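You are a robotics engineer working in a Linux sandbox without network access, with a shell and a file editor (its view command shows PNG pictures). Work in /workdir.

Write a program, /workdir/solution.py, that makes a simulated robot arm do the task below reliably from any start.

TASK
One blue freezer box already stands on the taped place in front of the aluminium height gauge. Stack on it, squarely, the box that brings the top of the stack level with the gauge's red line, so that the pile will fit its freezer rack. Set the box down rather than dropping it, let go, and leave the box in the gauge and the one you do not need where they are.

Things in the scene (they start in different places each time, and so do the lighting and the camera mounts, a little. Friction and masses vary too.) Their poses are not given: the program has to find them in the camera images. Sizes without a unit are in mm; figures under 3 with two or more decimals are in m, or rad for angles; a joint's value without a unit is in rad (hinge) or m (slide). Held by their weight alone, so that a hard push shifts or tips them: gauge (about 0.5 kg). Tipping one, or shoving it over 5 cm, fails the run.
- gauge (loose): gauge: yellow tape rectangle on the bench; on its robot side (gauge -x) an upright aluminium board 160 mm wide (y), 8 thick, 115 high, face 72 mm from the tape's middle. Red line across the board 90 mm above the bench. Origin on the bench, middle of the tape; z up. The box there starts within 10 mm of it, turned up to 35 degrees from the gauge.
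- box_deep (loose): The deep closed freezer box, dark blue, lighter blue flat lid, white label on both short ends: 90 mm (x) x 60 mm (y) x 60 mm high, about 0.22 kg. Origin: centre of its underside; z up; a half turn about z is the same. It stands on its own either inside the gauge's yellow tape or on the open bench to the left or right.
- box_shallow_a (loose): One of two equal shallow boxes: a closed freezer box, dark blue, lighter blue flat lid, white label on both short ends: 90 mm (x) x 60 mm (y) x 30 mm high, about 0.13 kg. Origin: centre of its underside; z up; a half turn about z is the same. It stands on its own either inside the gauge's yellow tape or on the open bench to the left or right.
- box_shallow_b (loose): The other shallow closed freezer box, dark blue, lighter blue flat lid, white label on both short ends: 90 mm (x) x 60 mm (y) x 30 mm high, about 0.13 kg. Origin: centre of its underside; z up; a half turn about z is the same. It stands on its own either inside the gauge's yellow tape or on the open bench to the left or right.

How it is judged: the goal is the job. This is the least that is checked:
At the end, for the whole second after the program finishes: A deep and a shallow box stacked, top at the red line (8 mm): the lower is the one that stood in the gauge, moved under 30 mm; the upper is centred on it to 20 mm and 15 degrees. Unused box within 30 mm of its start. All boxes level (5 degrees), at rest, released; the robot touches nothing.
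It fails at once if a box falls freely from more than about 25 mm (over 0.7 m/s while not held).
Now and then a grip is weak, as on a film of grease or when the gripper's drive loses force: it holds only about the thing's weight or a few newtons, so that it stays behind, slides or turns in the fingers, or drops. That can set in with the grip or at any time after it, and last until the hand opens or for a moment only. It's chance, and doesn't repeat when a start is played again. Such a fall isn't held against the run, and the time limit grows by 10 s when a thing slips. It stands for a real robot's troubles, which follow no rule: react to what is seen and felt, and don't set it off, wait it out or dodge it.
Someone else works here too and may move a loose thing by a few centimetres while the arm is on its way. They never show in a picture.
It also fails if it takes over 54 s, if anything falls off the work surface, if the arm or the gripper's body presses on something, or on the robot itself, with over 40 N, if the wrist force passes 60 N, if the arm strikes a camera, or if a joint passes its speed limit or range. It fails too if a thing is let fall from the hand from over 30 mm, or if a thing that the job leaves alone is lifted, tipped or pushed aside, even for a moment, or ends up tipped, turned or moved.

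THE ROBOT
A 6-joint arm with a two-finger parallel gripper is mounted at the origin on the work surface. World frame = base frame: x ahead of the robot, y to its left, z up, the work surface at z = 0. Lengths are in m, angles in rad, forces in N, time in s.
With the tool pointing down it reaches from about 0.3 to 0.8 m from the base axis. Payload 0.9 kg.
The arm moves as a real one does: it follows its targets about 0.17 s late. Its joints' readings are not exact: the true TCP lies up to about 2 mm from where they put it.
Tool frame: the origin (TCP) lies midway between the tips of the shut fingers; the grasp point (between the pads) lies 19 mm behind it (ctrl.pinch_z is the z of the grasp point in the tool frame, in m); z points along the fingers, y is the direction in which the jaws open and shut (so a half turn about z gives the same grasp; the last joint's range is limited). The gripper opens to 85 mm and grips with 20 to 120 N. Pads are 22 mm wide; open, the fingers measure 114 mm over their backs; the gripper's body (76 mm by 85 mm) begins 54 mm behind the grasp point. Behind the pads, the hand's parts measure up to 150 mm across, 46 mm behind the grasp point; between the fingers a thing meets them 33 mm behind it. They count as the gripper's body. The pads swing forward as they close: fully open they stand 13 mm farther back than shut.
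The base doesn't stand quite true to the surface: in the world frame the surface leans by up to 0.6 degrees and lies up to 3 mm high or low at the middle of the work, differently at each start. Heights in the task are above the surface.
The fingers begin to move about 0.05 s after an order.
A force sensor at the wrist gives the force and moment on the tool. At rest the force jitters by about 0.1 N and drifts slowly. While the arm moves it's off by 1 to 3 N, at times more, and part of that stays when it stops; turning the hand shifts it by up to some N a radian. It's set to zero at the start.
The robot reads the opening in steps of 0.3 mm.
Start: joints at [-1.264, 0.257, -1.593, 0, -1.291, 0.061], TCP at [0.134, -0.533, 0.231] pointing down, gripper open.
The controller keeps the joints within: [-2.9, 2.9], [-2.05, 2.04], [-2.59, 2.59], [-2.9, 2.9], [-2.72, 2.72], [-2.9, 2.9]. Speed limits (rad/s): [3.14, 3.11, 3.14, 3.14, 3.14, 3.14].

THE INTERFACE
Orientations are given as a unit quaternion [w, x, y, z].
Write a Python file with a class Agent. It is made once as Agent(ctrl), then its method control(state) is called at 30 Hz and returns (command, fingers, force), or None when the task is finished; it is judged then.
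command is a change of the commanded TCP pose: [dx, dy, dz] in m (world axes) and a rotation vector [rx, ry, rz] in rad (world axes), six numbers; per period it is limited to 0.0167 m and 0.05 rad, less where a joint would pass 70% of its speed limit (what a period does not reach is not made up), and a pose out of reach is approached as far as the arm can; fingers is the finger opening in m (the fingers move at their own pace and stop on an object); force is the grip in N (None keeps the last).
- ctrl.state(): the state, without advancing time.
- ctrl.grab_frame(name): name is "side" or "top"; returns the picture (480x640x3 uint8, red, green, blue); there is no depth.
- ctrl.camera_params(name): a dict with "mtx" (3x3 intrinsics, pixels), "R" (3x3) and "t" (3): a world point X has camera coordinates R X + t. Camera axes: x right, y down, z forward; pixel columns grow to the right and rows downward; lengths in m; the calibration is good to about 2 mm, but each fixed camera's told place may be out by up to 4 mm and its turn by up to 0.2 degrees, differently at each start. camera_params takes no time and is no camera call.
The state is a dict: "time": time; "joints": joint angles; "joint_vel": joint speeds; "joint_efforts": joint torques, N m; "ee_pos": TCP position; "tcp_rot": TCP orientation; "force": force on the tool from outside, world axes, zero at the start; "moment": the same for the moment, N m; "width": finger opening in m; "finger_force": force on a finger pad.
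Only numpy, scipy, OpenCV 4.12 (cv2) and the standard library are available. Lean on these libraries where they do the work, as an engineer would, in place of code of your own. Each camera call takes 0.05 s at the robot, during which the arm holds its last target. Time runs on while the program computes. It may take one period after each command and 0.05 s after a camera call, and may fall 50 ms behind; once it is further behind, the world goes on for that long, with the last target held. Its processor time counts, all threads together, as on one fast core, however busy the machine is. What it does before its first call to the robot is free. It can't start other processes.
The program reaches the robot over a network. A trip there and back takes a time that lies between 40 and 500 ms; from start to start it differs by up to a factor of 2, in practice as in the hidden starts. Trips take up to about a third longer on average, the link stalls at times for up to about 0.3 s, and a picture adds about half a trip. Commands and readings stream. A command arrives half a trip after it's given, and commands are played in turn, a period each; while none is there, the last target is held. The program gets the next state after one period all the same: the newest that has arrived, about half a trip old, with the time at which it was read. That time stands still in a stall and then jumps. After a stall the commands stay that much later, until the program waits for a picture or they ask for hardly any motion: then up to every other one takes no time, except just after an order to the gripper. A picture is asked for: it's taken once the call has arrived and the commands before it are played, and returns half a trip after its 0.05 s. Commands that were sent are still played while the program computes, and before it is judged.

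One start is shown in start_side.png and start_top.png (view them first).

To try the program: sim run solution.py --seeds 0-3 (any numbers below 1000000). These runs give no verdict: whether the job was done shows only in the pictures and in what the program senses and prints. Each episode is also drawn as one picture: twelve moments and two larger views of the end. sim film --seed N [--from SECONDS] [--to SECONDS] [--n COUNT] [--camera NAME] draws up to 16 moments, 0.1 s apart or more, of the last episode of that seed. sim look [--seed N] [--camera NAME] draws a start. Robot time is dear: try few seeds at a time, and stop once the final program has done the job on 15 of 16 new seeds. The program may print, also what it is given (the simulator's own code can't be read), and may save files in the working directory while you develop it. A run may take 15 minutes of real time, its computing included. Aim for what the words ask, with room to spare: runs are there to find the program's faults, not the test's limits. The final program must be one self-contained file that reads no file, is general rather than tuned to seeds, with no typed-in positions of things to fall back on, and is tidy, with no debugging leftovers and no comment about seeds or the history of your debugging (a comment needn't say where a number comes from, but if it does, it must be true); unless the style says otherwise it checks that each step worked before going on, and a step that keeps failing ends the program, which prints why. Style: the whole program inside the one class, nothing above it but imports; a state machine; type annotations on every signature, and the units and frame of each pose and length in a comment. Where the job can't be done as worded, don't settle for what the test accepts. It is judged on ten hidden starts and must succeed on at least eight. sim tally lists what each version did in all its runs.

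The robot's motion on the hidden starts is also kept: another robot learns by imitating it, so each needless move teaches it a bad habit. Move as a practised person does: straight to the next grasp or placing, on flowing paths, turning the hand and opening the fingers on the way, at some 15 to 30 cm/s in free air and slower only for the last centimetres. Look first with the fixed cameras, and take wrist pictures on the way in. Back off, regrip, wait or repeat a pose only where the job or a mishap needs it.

View /workdir/start_side.png

View /workdir/start_top.png

```bash
cd /workdir; ls -la; sim --help; sim run --help; sim look --help; nproc; python3 -V
```

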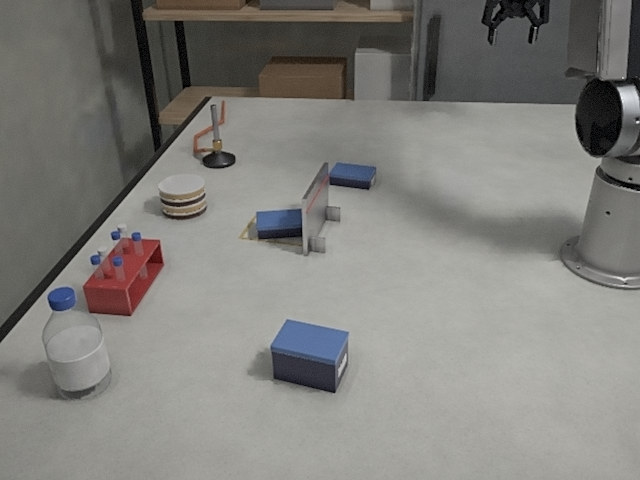

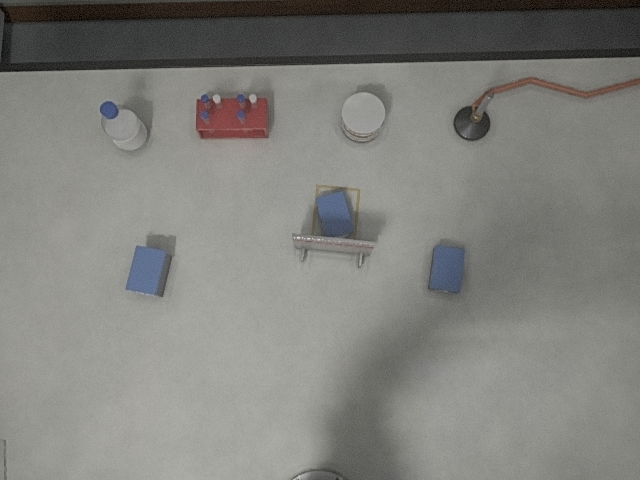

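```text
total 776
drwxr-xr-x  3 agent agent   4096 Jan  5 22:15 .
drwxr-xr-x 23 root  root    4096 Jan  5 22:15 ..
drwxr-xr-x  2 agent agent   4096 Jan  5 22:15 pics
-rw-r--r--  1 agent agent 382932 Jan  1  1970 start_side.png
-rw-r--r--  1 agent agent 395785 Jan  1  1970 start_top.png
usage: sim [-h] {run,look,film,tally} ...

positional arguments:
  {run,look,film,tally}

options:
  -h, --help            show this help message and exit
usage: sim run [-h] [--seeds SEEDS] [--film] program

positional arguments:
  program

options:
  -h, --help     show this help message and exit
  --seeds SEEDS
  --film
usage: sim look [-h] [--seed SEED] [--camera CAMERA]

options:
  -h, --help       show this help message and exit
  --seed SEED
  --camera CAMERA
4
Python 3.13.15
```

```bash
cd /workdir; mkdir -p data; cat > grab.py <<'E'
import numpy as np, cv2, pickle, time, os
class Agent:
    def __init__(s, ctrl):
        s.c=ctrl
        print([a for a in dir(ctrl) if not a.startswith('_')], ctrl.pinch_z)
    def control(s, st):
        d={}
        print(st)
        for n in ('top','side'):
            d[n]=(s.c.grab_frame(n), s.c.camera_params(n)); print(s.c.state()['time'], d[n][1])
        pickle.dump(d,open('data/s%d.pkl'%time.time_ns(),'wb'))
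        return None
E
sim run grab.py --seeds 0-1; for i in 2 3 4; do sim look --seed $i; done; ls . pics data; sim tally
```

```text
seed 0: ran (2.0 s)
  peaks (forces smoothed over 0.04 s; joint_speed as a share of its limit): {'wrist_N': 0.07, 'joint_speed': 0.0}
  printed:
    ['PlanningError', 'camera_params', 'grab_frame', 'pinch_z', 'state'] -0.0187
    {'time': 0.0, 'joints': array([-1.26440516e+00,  2.57652580e-01, -1.59394116e+00,  7.15481455e-05,
           -1.29110177e+00,  6.05827097e-02]), 'joint_vel': array([ 4.51758587e-04, -3.82400744e-04, -1.53631563e-03, -5.31160590e-04,
           -1.01661326e-03, -5.57747460e-05]), 'joint_efforts': array([-4.62022524e-02, -2.05536309e+01,  1.67754683e+01, -5.78493487e-01,
            1.21153524e-02,  1.80612802e-03]), 'ee_pos': array([ 0.13377116, -0.53318784,  0.23075057]), 'tcp_rot': array([-3.40565924e-04,  7.88454497e-01, -6.15092839e-01, -4.35052132e-04]), 'force': array([0., 0., 0.]), 'moment': array([-7.20445265e-05, -1.01368950e-03,  6.13191323e-04]), 'finger_force': 0.0, 'width': 0.08526}
    0.2583 {'mtx': array([[550.43501751,   0.        , 318.4370015 ],
           [  0.        , 550.43501751, 244.76271647],
           [  0.        ,   0.        ,   1.        ]]), 'R': array([[-0.02384295, -0.99968654, -0.00763758],
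           [-0.97709091,  0.02491881, -0.21135848],
           [ 0.21148255,  0.0024232 , -0.97737877]]), 't': array([0.00244565, 0.53152986, 1.06595642])}
    0.5917 {'mtx': array([[627.62627666,   0.        , 311.90827724],
           [  0.        , 627.62627666, 237.91599848],
           [  0.        ,   0.        ,   1.        ]]), 'R': array([[-0.98855177, -0.15005036,  0.01582032],
           [-0.08534231,  0.46959733, -0.87874628],
           [ 0.12442701, -0.87003634, -0.47702692]]), 't': array([0.53027653, 0.08271714, 1.08990852])}
seed 1: ran (1.81 s)
  peaks (forces smoothed over 0.04 s; joint_speed as a share of its limit): {'wrist_N': 0.02, 'joint_speed': 0.0}
  printed:
    ['PlanningError', 'camera_params', 'grab_frame', 'pinch_z', 'state'] -0.0187
    {'time': 0.0, 'joints': array([-1.26440311e+00,  2.57659906e-01, -1.59396890e+00,  6.11758524e-05,
           -1.29109826e+00,  6.06039151e-02]), 'joint_vel': array([-0.00043104,  0.00023206, -0.0008355 , -0.00033243,  0.00028648,
            0.00098448]), 'joint_efforts': array([ 1.67271691e-01, -2.63104941e+01,  1.28872937e+01, -5.59055539e-01,
            1.03475680e-02,  4.18415636e-03]), 'ee_pos': array([ 0.13376596, -0.53317784,  0.23073468]), 'tcp_rot': array([-3.45385454e-04,  7.88449481e-01, -6.15099255e-01, -4.50881879e-04]), 'force': array([0., 0., 0.]), 'moment': array([0.01174924, 0.00783237, 0.00442724]), 'finger_force': 0.0, 'width': 0.08526}
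    0.175 {'mtx': array([[550.43501751,   0.        , 318.4370015 ],
           [  0.        , 550.43501751, 244.76271647],
           [  0.        ,   0.        ,   1.        ]]), 'R': array([[-0.03990639, -0.99917558, -0.0074587 ],
           [-0.97664399,  0.04058156, -0.21099679],
           [ 0.21112553, -0.00113562, -0.9774583 ]]), 't': array([0.02378467, 0.52975749, 1.08868953])}
    0.4417 {'mtx': array([[627.62627666,   0.        , 311.90827724],
           [  0.        , 627.62627666, 237.91599848],
           [  0.        ,   0.        ,   1.        ]]), 'R': array([[-0.99187201, -0.12668749, -0.01184019],
           [-0.05067673,  0.47868222, -0.8765245 ],
           [ 0.11671237, -0.8688001 , -0.4812116 ]]), 't': array([0.53127843, 0.05586605, 1.11247347])}
2 run
picture: /workdir/pics/look_1.png
picture: /workdir/pics/look_2.png
picture: /workdir/pics/look_3.png
.:
data
grab.py
pics
start_side.png
start_top.png

data:
s1799187350854212387.pkl
s1799187350867126696.pkl

pics:
look_1.png
look_2.png
look_3.png
version 1, grab.py: 2 runs, on seeds 0-1; peak wrist force 0 N, highest fall 0 mm, largest shift of a thing to be left alone 0 mm
The program as it stands hasn't run.
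```

View /workdir/pics/look_1.png

```bash
cd /workdir; sed -i 's/print(st)/pass/; s/; print(s.c.state.*//; s/print(\[a for.*/pass/' grab.py; sim run grab.py --seeds 2-15 | grep seed; cat > mont.py <<'E'
import pickle,glob,cv2,numpy as np
D=[pickle.load(open(f,'rb')) for f in sorted(glob.glob('data/s*.pkl'))]
for n in('top','side'):
    im=[cv2.resize(d[n][0][...,::-1],(480,360),interpolation=cv2.INTER_AREA) for d in D]
    cv2.imwrite(f'pics/m_{n}.png',np.vstack([np.hstack(im[i:i+4]) for i in range(0,16,4)]))
E
python3 mont.py
```

View /workdir/pics/m_top.png

View /workdir/pics/m_side.png

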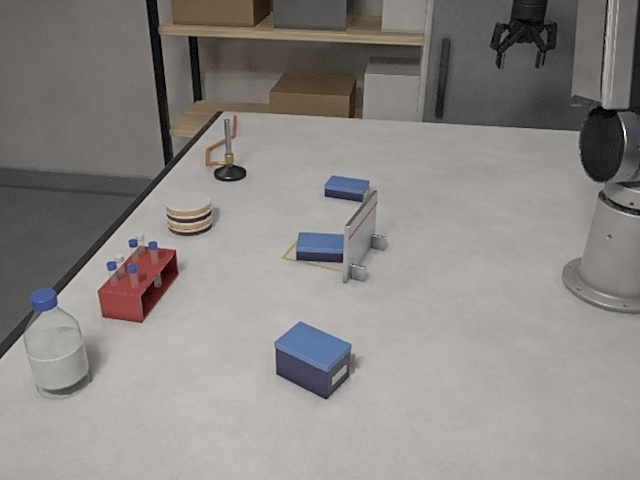

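```text
seed 2: ran (1.97 s)
seed 3: ran (1.92 s)
seed 4: ran (2.01 s)
seed 5: ran (1.95 s)
seed 6: ran (2.05 s)
seed 7: ran (2.01 s)
seed 8: ran (2.03 s)
seed 9: ran (1.85 s)
seed 10: ran (1.82 s)
seed 11: ran (1.87 s)
seed 12: ran (1.92 s)
seed 13: ran (1.79 s)
seed 14: ran (1.92 s)
seed 15: ran (1.81 s)
```

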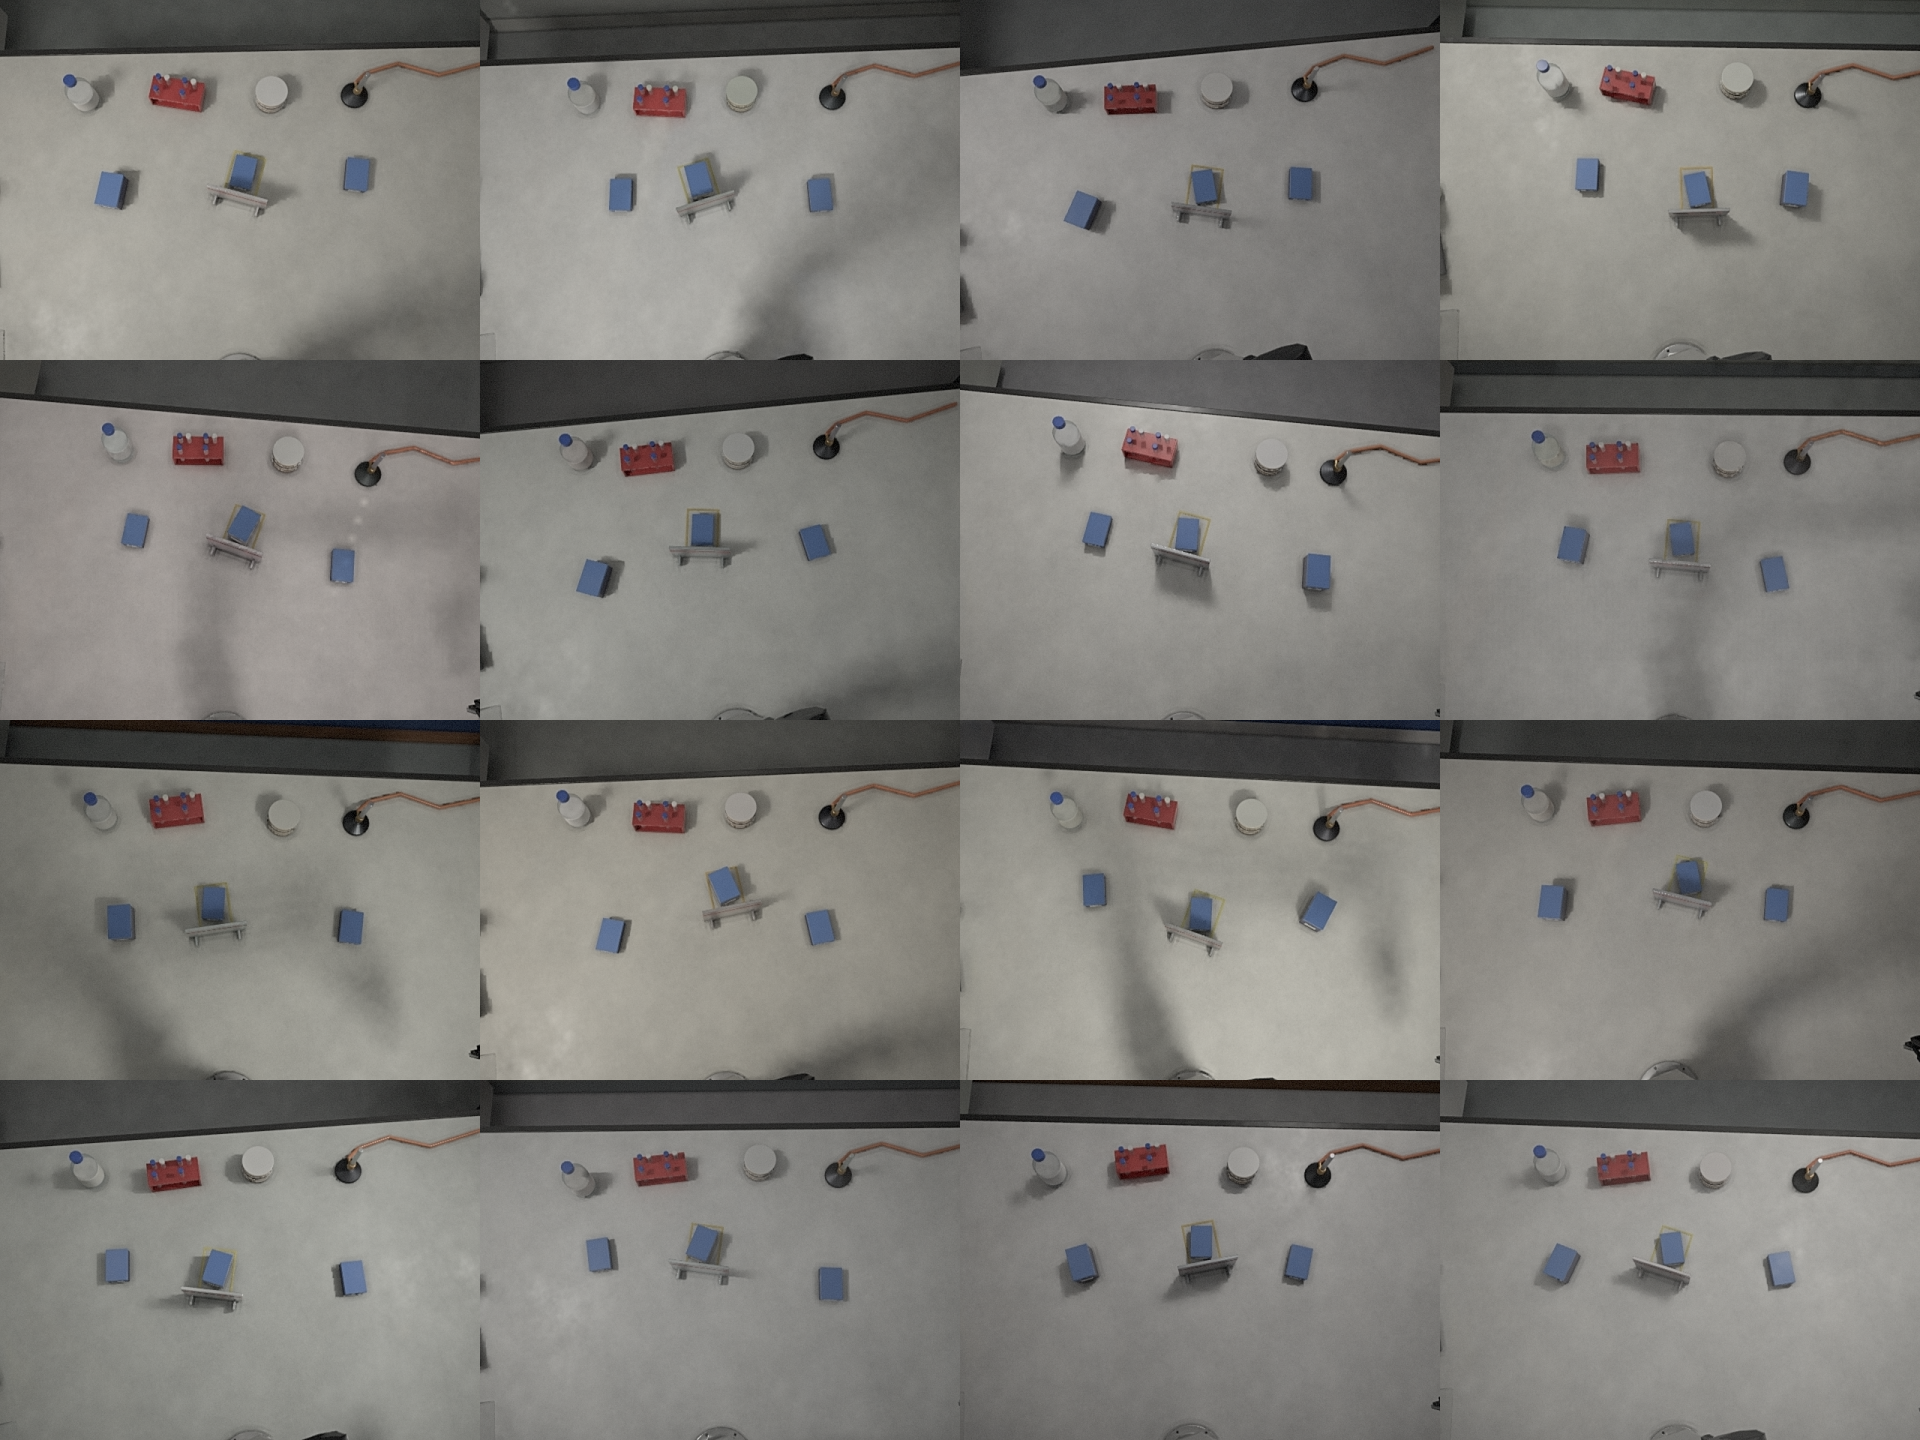

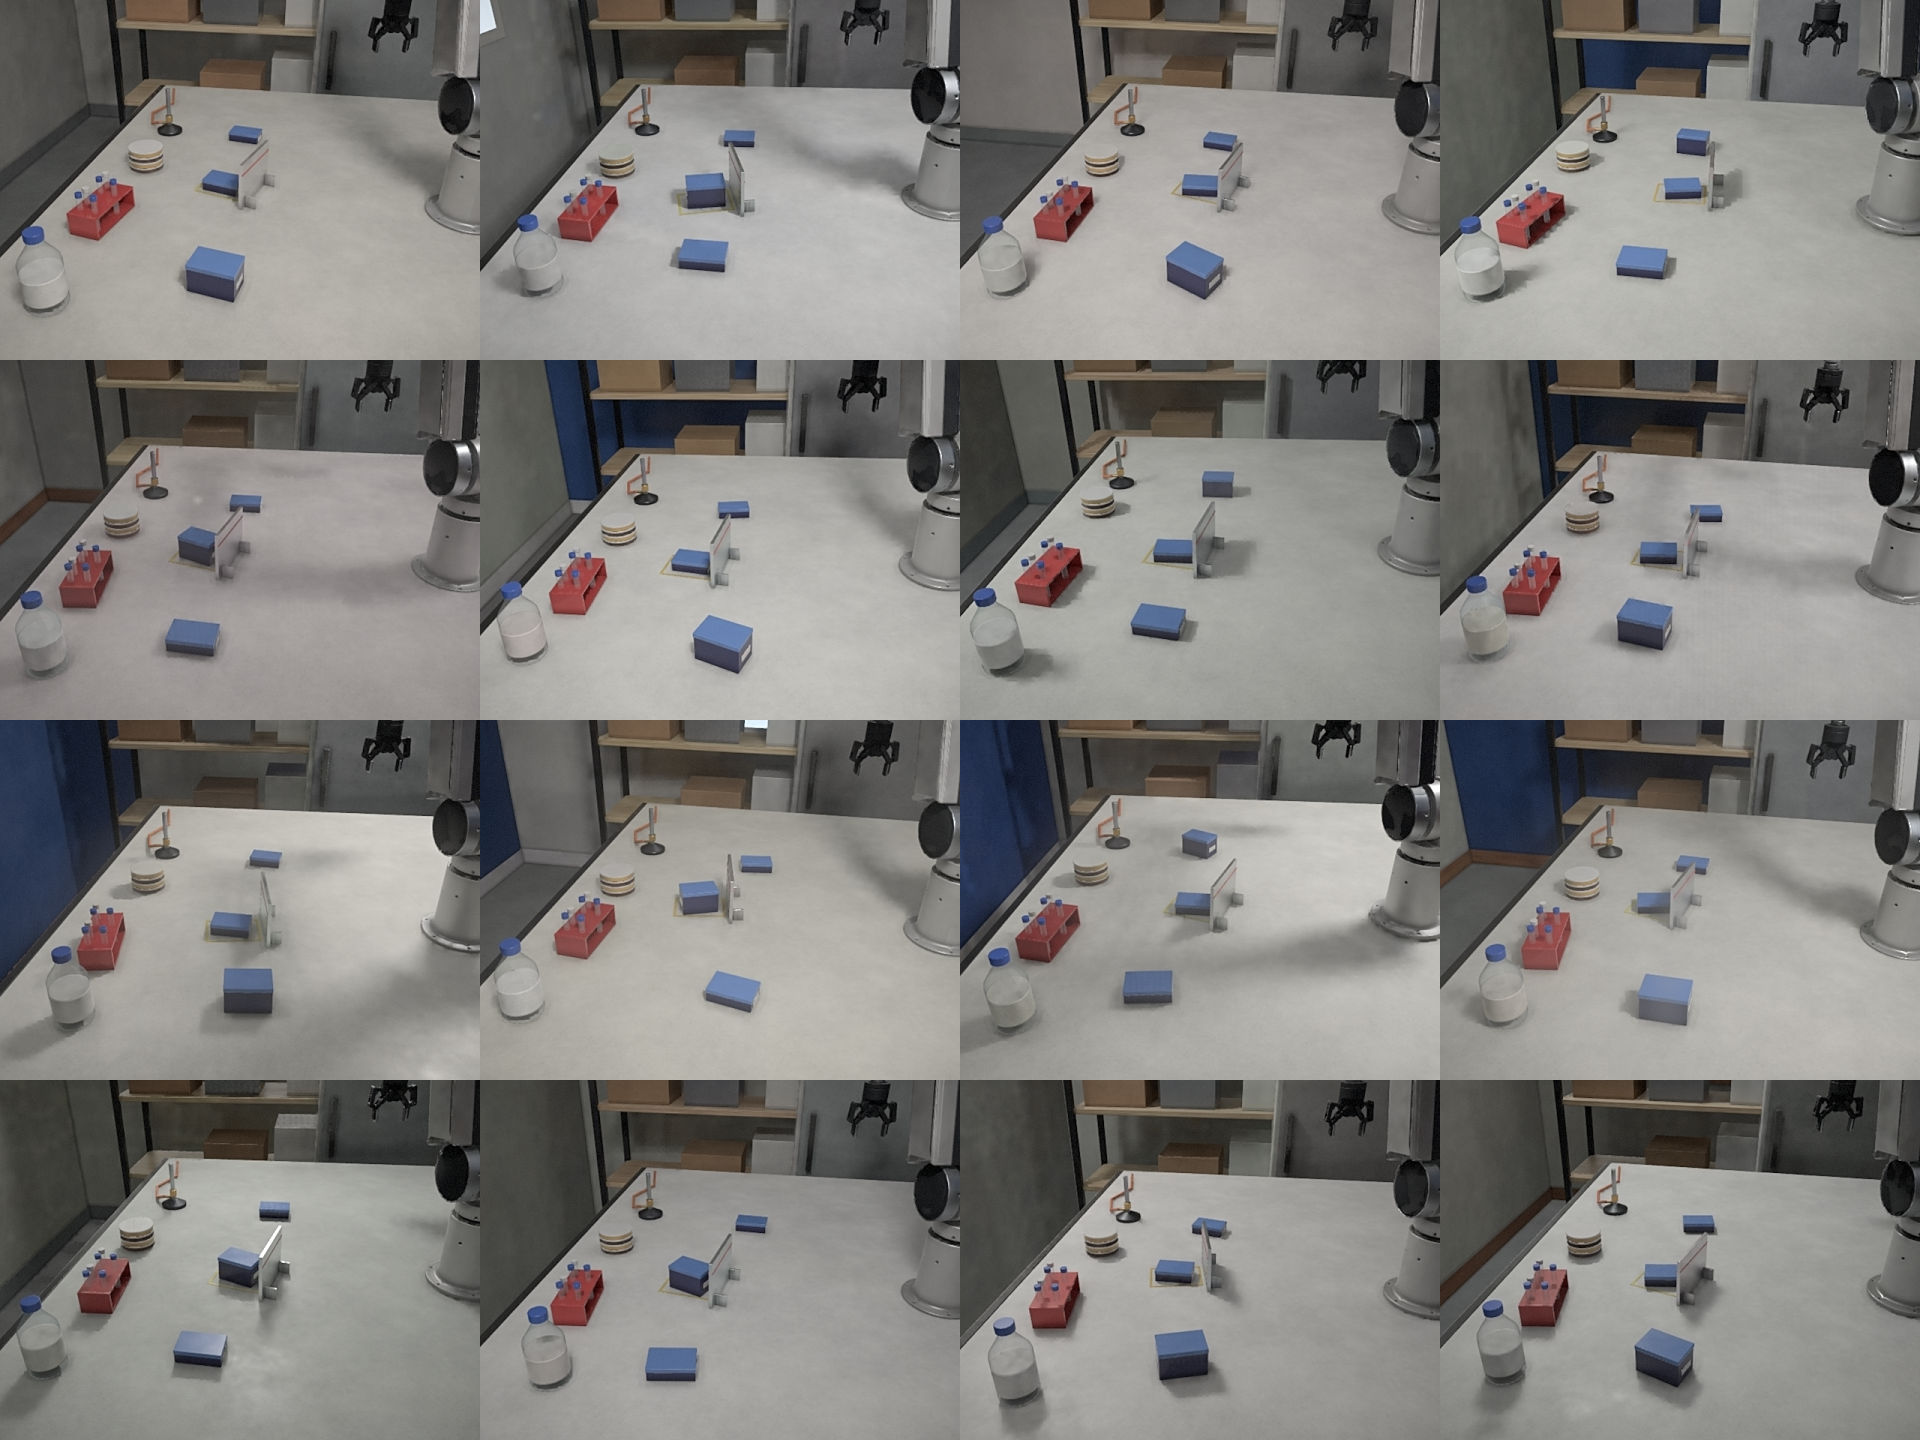

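```bash
cd /workdir; cat > mont2.py <<'E'
import pickle,glob,cv2,numpy as np
D=[pickle.load(open(f,'rb')) for f in sorted(glob.glob('data/s*.pkl'))]
rows=[]
for i in (0,4,10,11,12,14):
    d=D[i];r=[]
    for n in('top','side'):
        im,c=d[n]; print(n,-c['R'].T@c['t'])
        p=c['mtx']@(c['R']@[.57,0,.04]+c['t']);u,v=(p[:2]/p[2]).astype(int)
        cr=im[v-50:v+50,u-60:u+60]
        lab=cv2.cvtColor(cr,cv2.COLOR_RGB2LAB).astype(float); lab-=np.median(lab,(0,1))
        for x in (cr[...,::-1],)+tuple(np.dstack([np.clip(128+6*lab[...,k],0,255).astype(np.uint8)]*3) for k in (1,2)):
            r.append(cv2.resize(x,None,fx=2.7,fy=2.7,interpolation=cv2.INTER_CUBIC))
    rows.append(np.hstack(r))
cv2.imwrite('pics/z.png',np.vstack(rows))
E
python3 mont2.py
```

View /workdir/pics/z.png

```text
top [ 0.29398013 -0.01338323  1.15420519]
side [0.39565101 0.98898445 0.58421394]
top [ 0.28633574 -0.00786999  1.18291575]
side [0.4143545  0.98137373 0.60661546]
top [ 2.81170707e-01 -7.13909769e-04  1.18030095e+00]
side [0.39921058 0.99233793 0.60993711]
top [ 0.32242755 -0.00950956  1.18700126]
side [0.41698007 1.00700766 0.61980287]
top [0.29068262 0.01547146 1.16691414]
side [0.37527645 1.0127531  0.60229153]
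top [0.30375837 0.00569524 1.16956376]
side [0.38432766 0.99118885 0.58934654]
```

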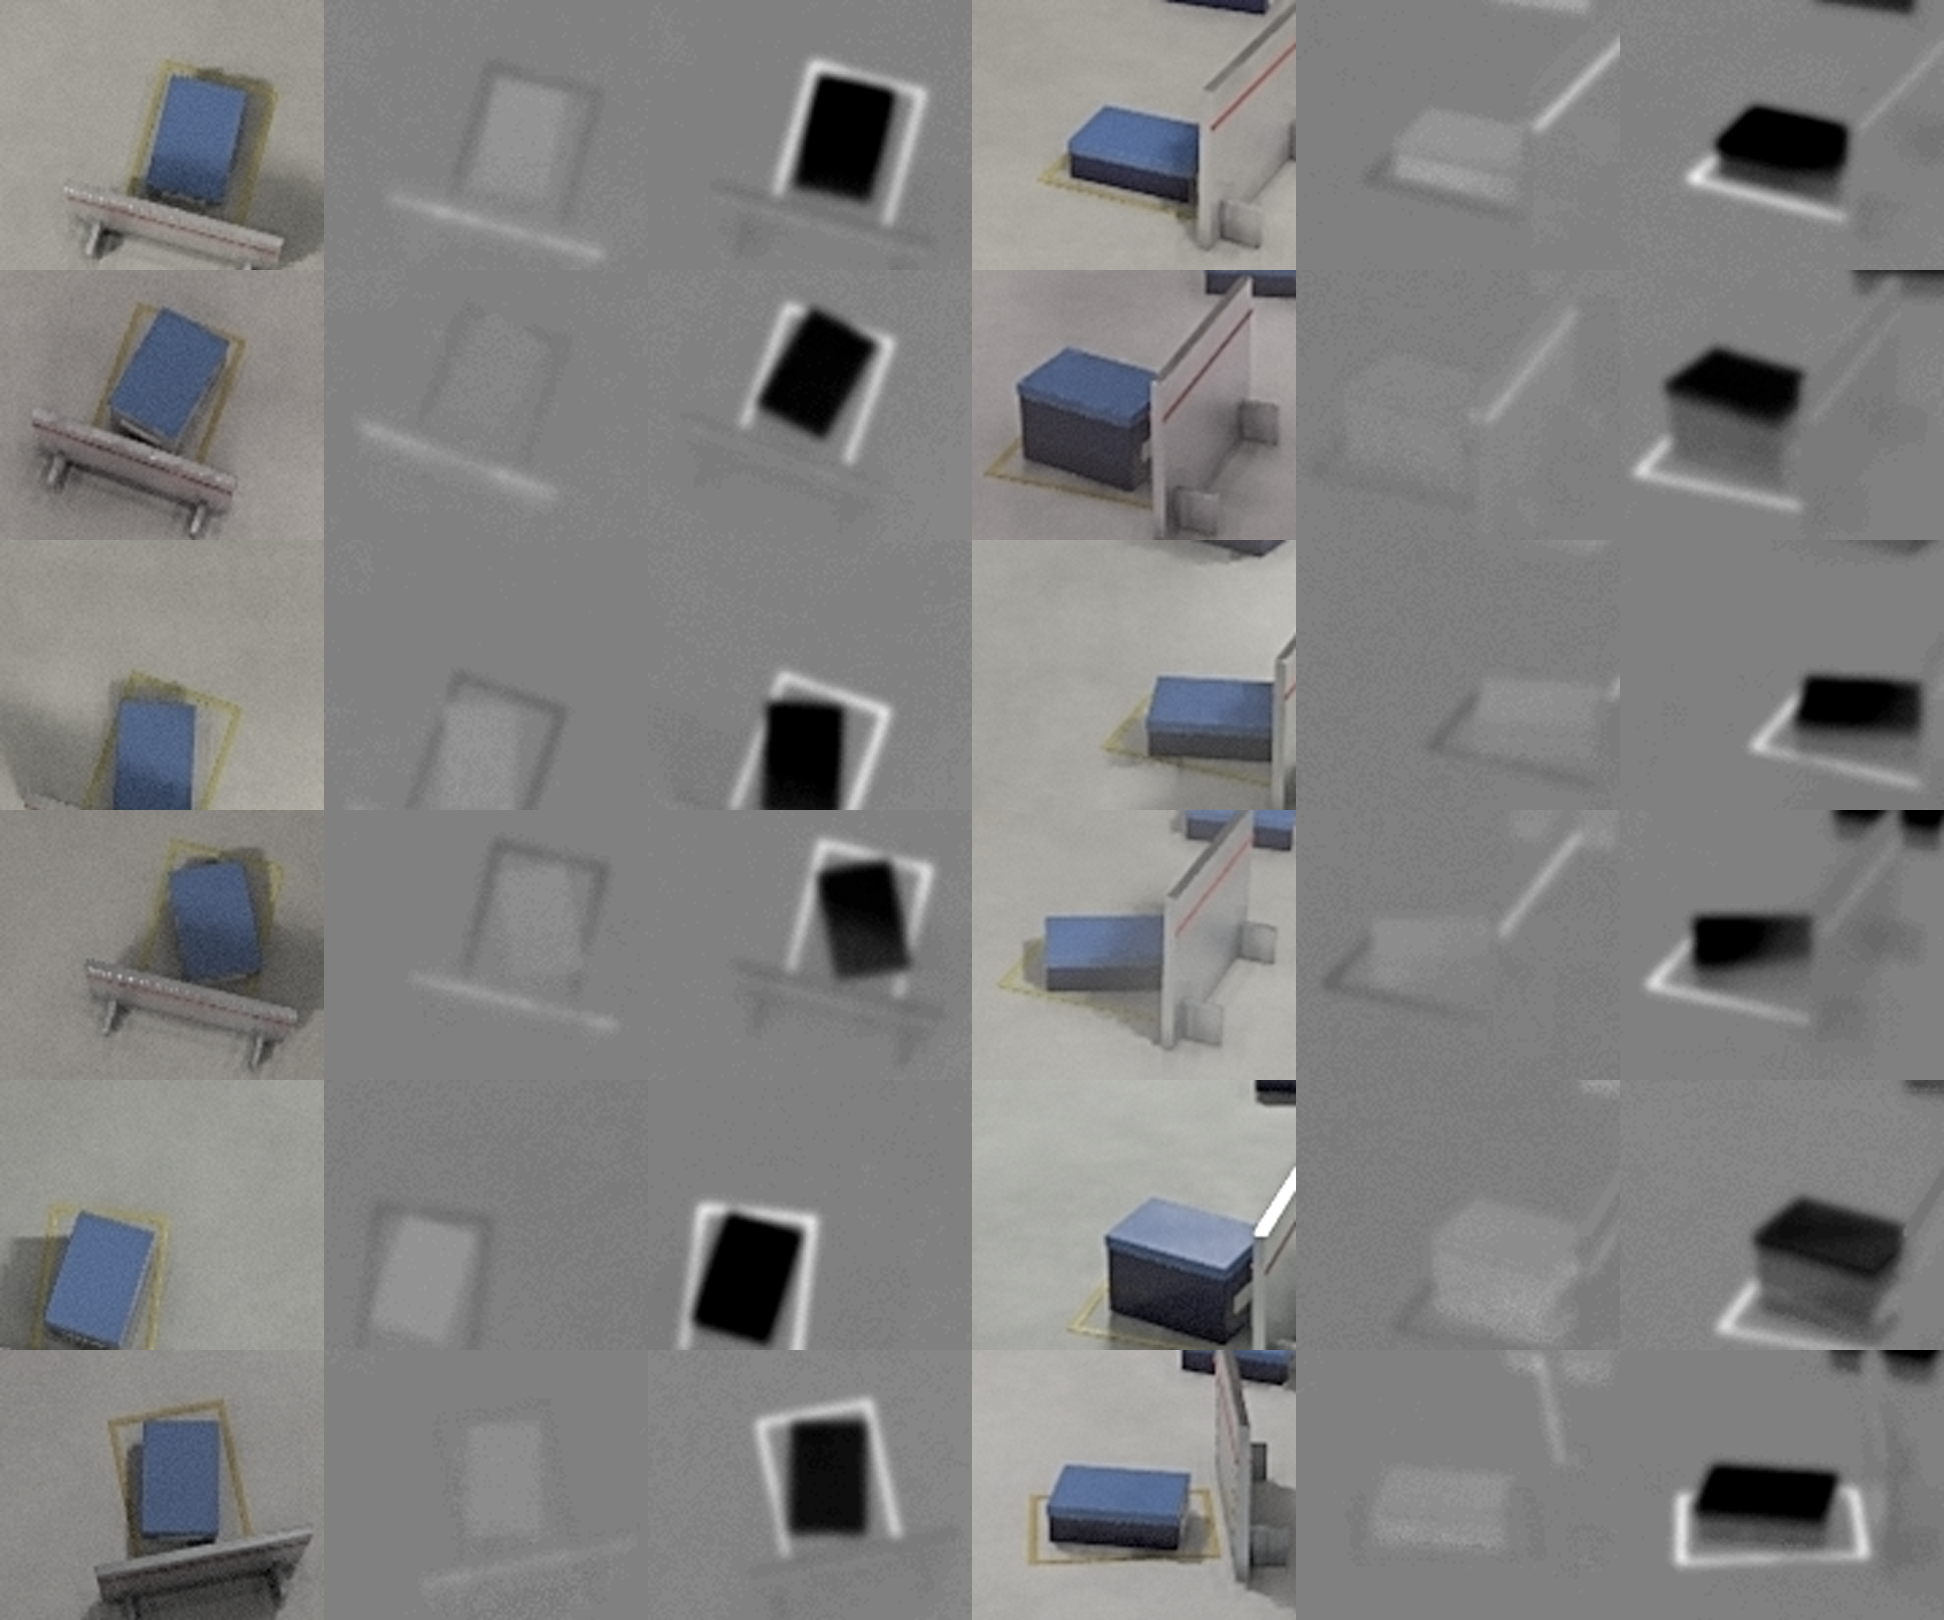

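```bash
cd /workdir; cat > tape.py <<'E'
import pickle,glob,cv2,numpy as np
D=[pickle.load(open(f,'rb')) for f in sorted(glob.glob('data/s*.pkl'))]
for d in D:
    im,c=d['top']; lab=cv2.cvtColor(im,cv2.COLOR_RGB2LAB).astype(np.float32); lab-=np.median(lab,(0,1))
    H=c['mtx']@np.c_[c['R'][:,:2],c['t']]@np.array([[.001,0,.4],[0,.001,-.2],[0,0,1]])
    b=cv2.warpPerspective(lab[...,2],H,(310,400),flags=cv2.WARP_INVERSE_MAP|1)
    p=np.argwhere(b>7)[:,::-1].astype(np.float32); r=cv2.minAreaRect(p)
    a=np.radians((r[2]+45)%90-45); q=(p-r[0])@np.array([[np.cos(a),-np.sin(a)],[np.sin(a),np.cos(a)]])
    H2=c['mtx']@np.c_[c['R'][:,:2],c['t']+.09*c['R'][:,2]]@np.array([[.001,0,.4],[0,.001,-.2],[0,0,1]])
    A=cv2.warpPerspective(lab[...,1],H2,(200,400),flags=cv2.WARP_INVERSE_MAP|1)
    q2=(np.argwhere(A>3)[:,::-1]-r[0])@np.array([[np.cos(a),-np.sin(a)],[np.sin(a),np.cos(a)]])
    print(np.round(r[0]),np.degrees(a).round(),np.median(q[q[:,1]>35,1])-np.median(q[q[:,1]<-35,1]), np.median(q[(abs(q[:,1])<35)&(q[:,0]>0),0])-np.median(q2[:,0]),A.max(),b.max(),b.min())
E
python3 tape.py
```

```text
[179. 170.] -16.0 90.32102963613252 142.93099974889182 6.8779297 14.0 -27.0
[157. 264.] 15.0 89.6021865708518 141.87549698351893 4.0 15.90625 -25.0
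[139. 175.] -14.0 89.6013914783011 nan 3.0 13.964844 -21.0
[115. 167.] 3.0 89.19505416340111 143.72822055897703 4.7539062 13.753906 -26.0
[203. 197.] -15.0 89.632538928763 nan 5.9941406 12.0 -23.0
[190. 237.] -8.0 87.67944479087595 141.31390465045286 5.0 12.566406 -23.0
[171. 245.] -10.0 89.84532009433713 143.39610266245745 4.0 14.0 -24.0
[162. 179.] -4.0 89.5488905103189 142.25214768096487 3.9492188 11.75 -19.761719
[142. 258.] 9.0 89.79921413538878 nan 3.0 11.980469 -23.0
[202. 178.] 10.0 89.19644244597944 141.6781164434222 5.0 10.606445 -26.996094
[115. 196.] -16.0 89.1619111564267 142.72423597376815 4.0 15.875 -24.908203
[214. 159.] -11.0 89.51787009128991 141.8297906150753 4.0 14.0 -22.0
[132. 254.] -11.0 89.62507745879898 67.2678330902551 4.0 16.0 -26.0
[200. 243.] -8.0 88.36484632894798 nan 2.9921875 11.9375 -21.0
[190. 189.] 12.0 89.45831769890376 nan 2.9882812 12.6875 -21.875
[177. 238.] -16.0 89.14977825403545 nan 3.0 15.0 -20.78711
numpy/_core/fromnumeric.py:3860: RuntimeWarning: Mean of empty slice.
  return _methods._mean(a, axis=axis, dtype=dtype,
numpy/_core/_methods.py:144: RuntimeWarning: invalid value encountered in scalar divide
  ret = ret.dtype.type(ret / rcount)
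```

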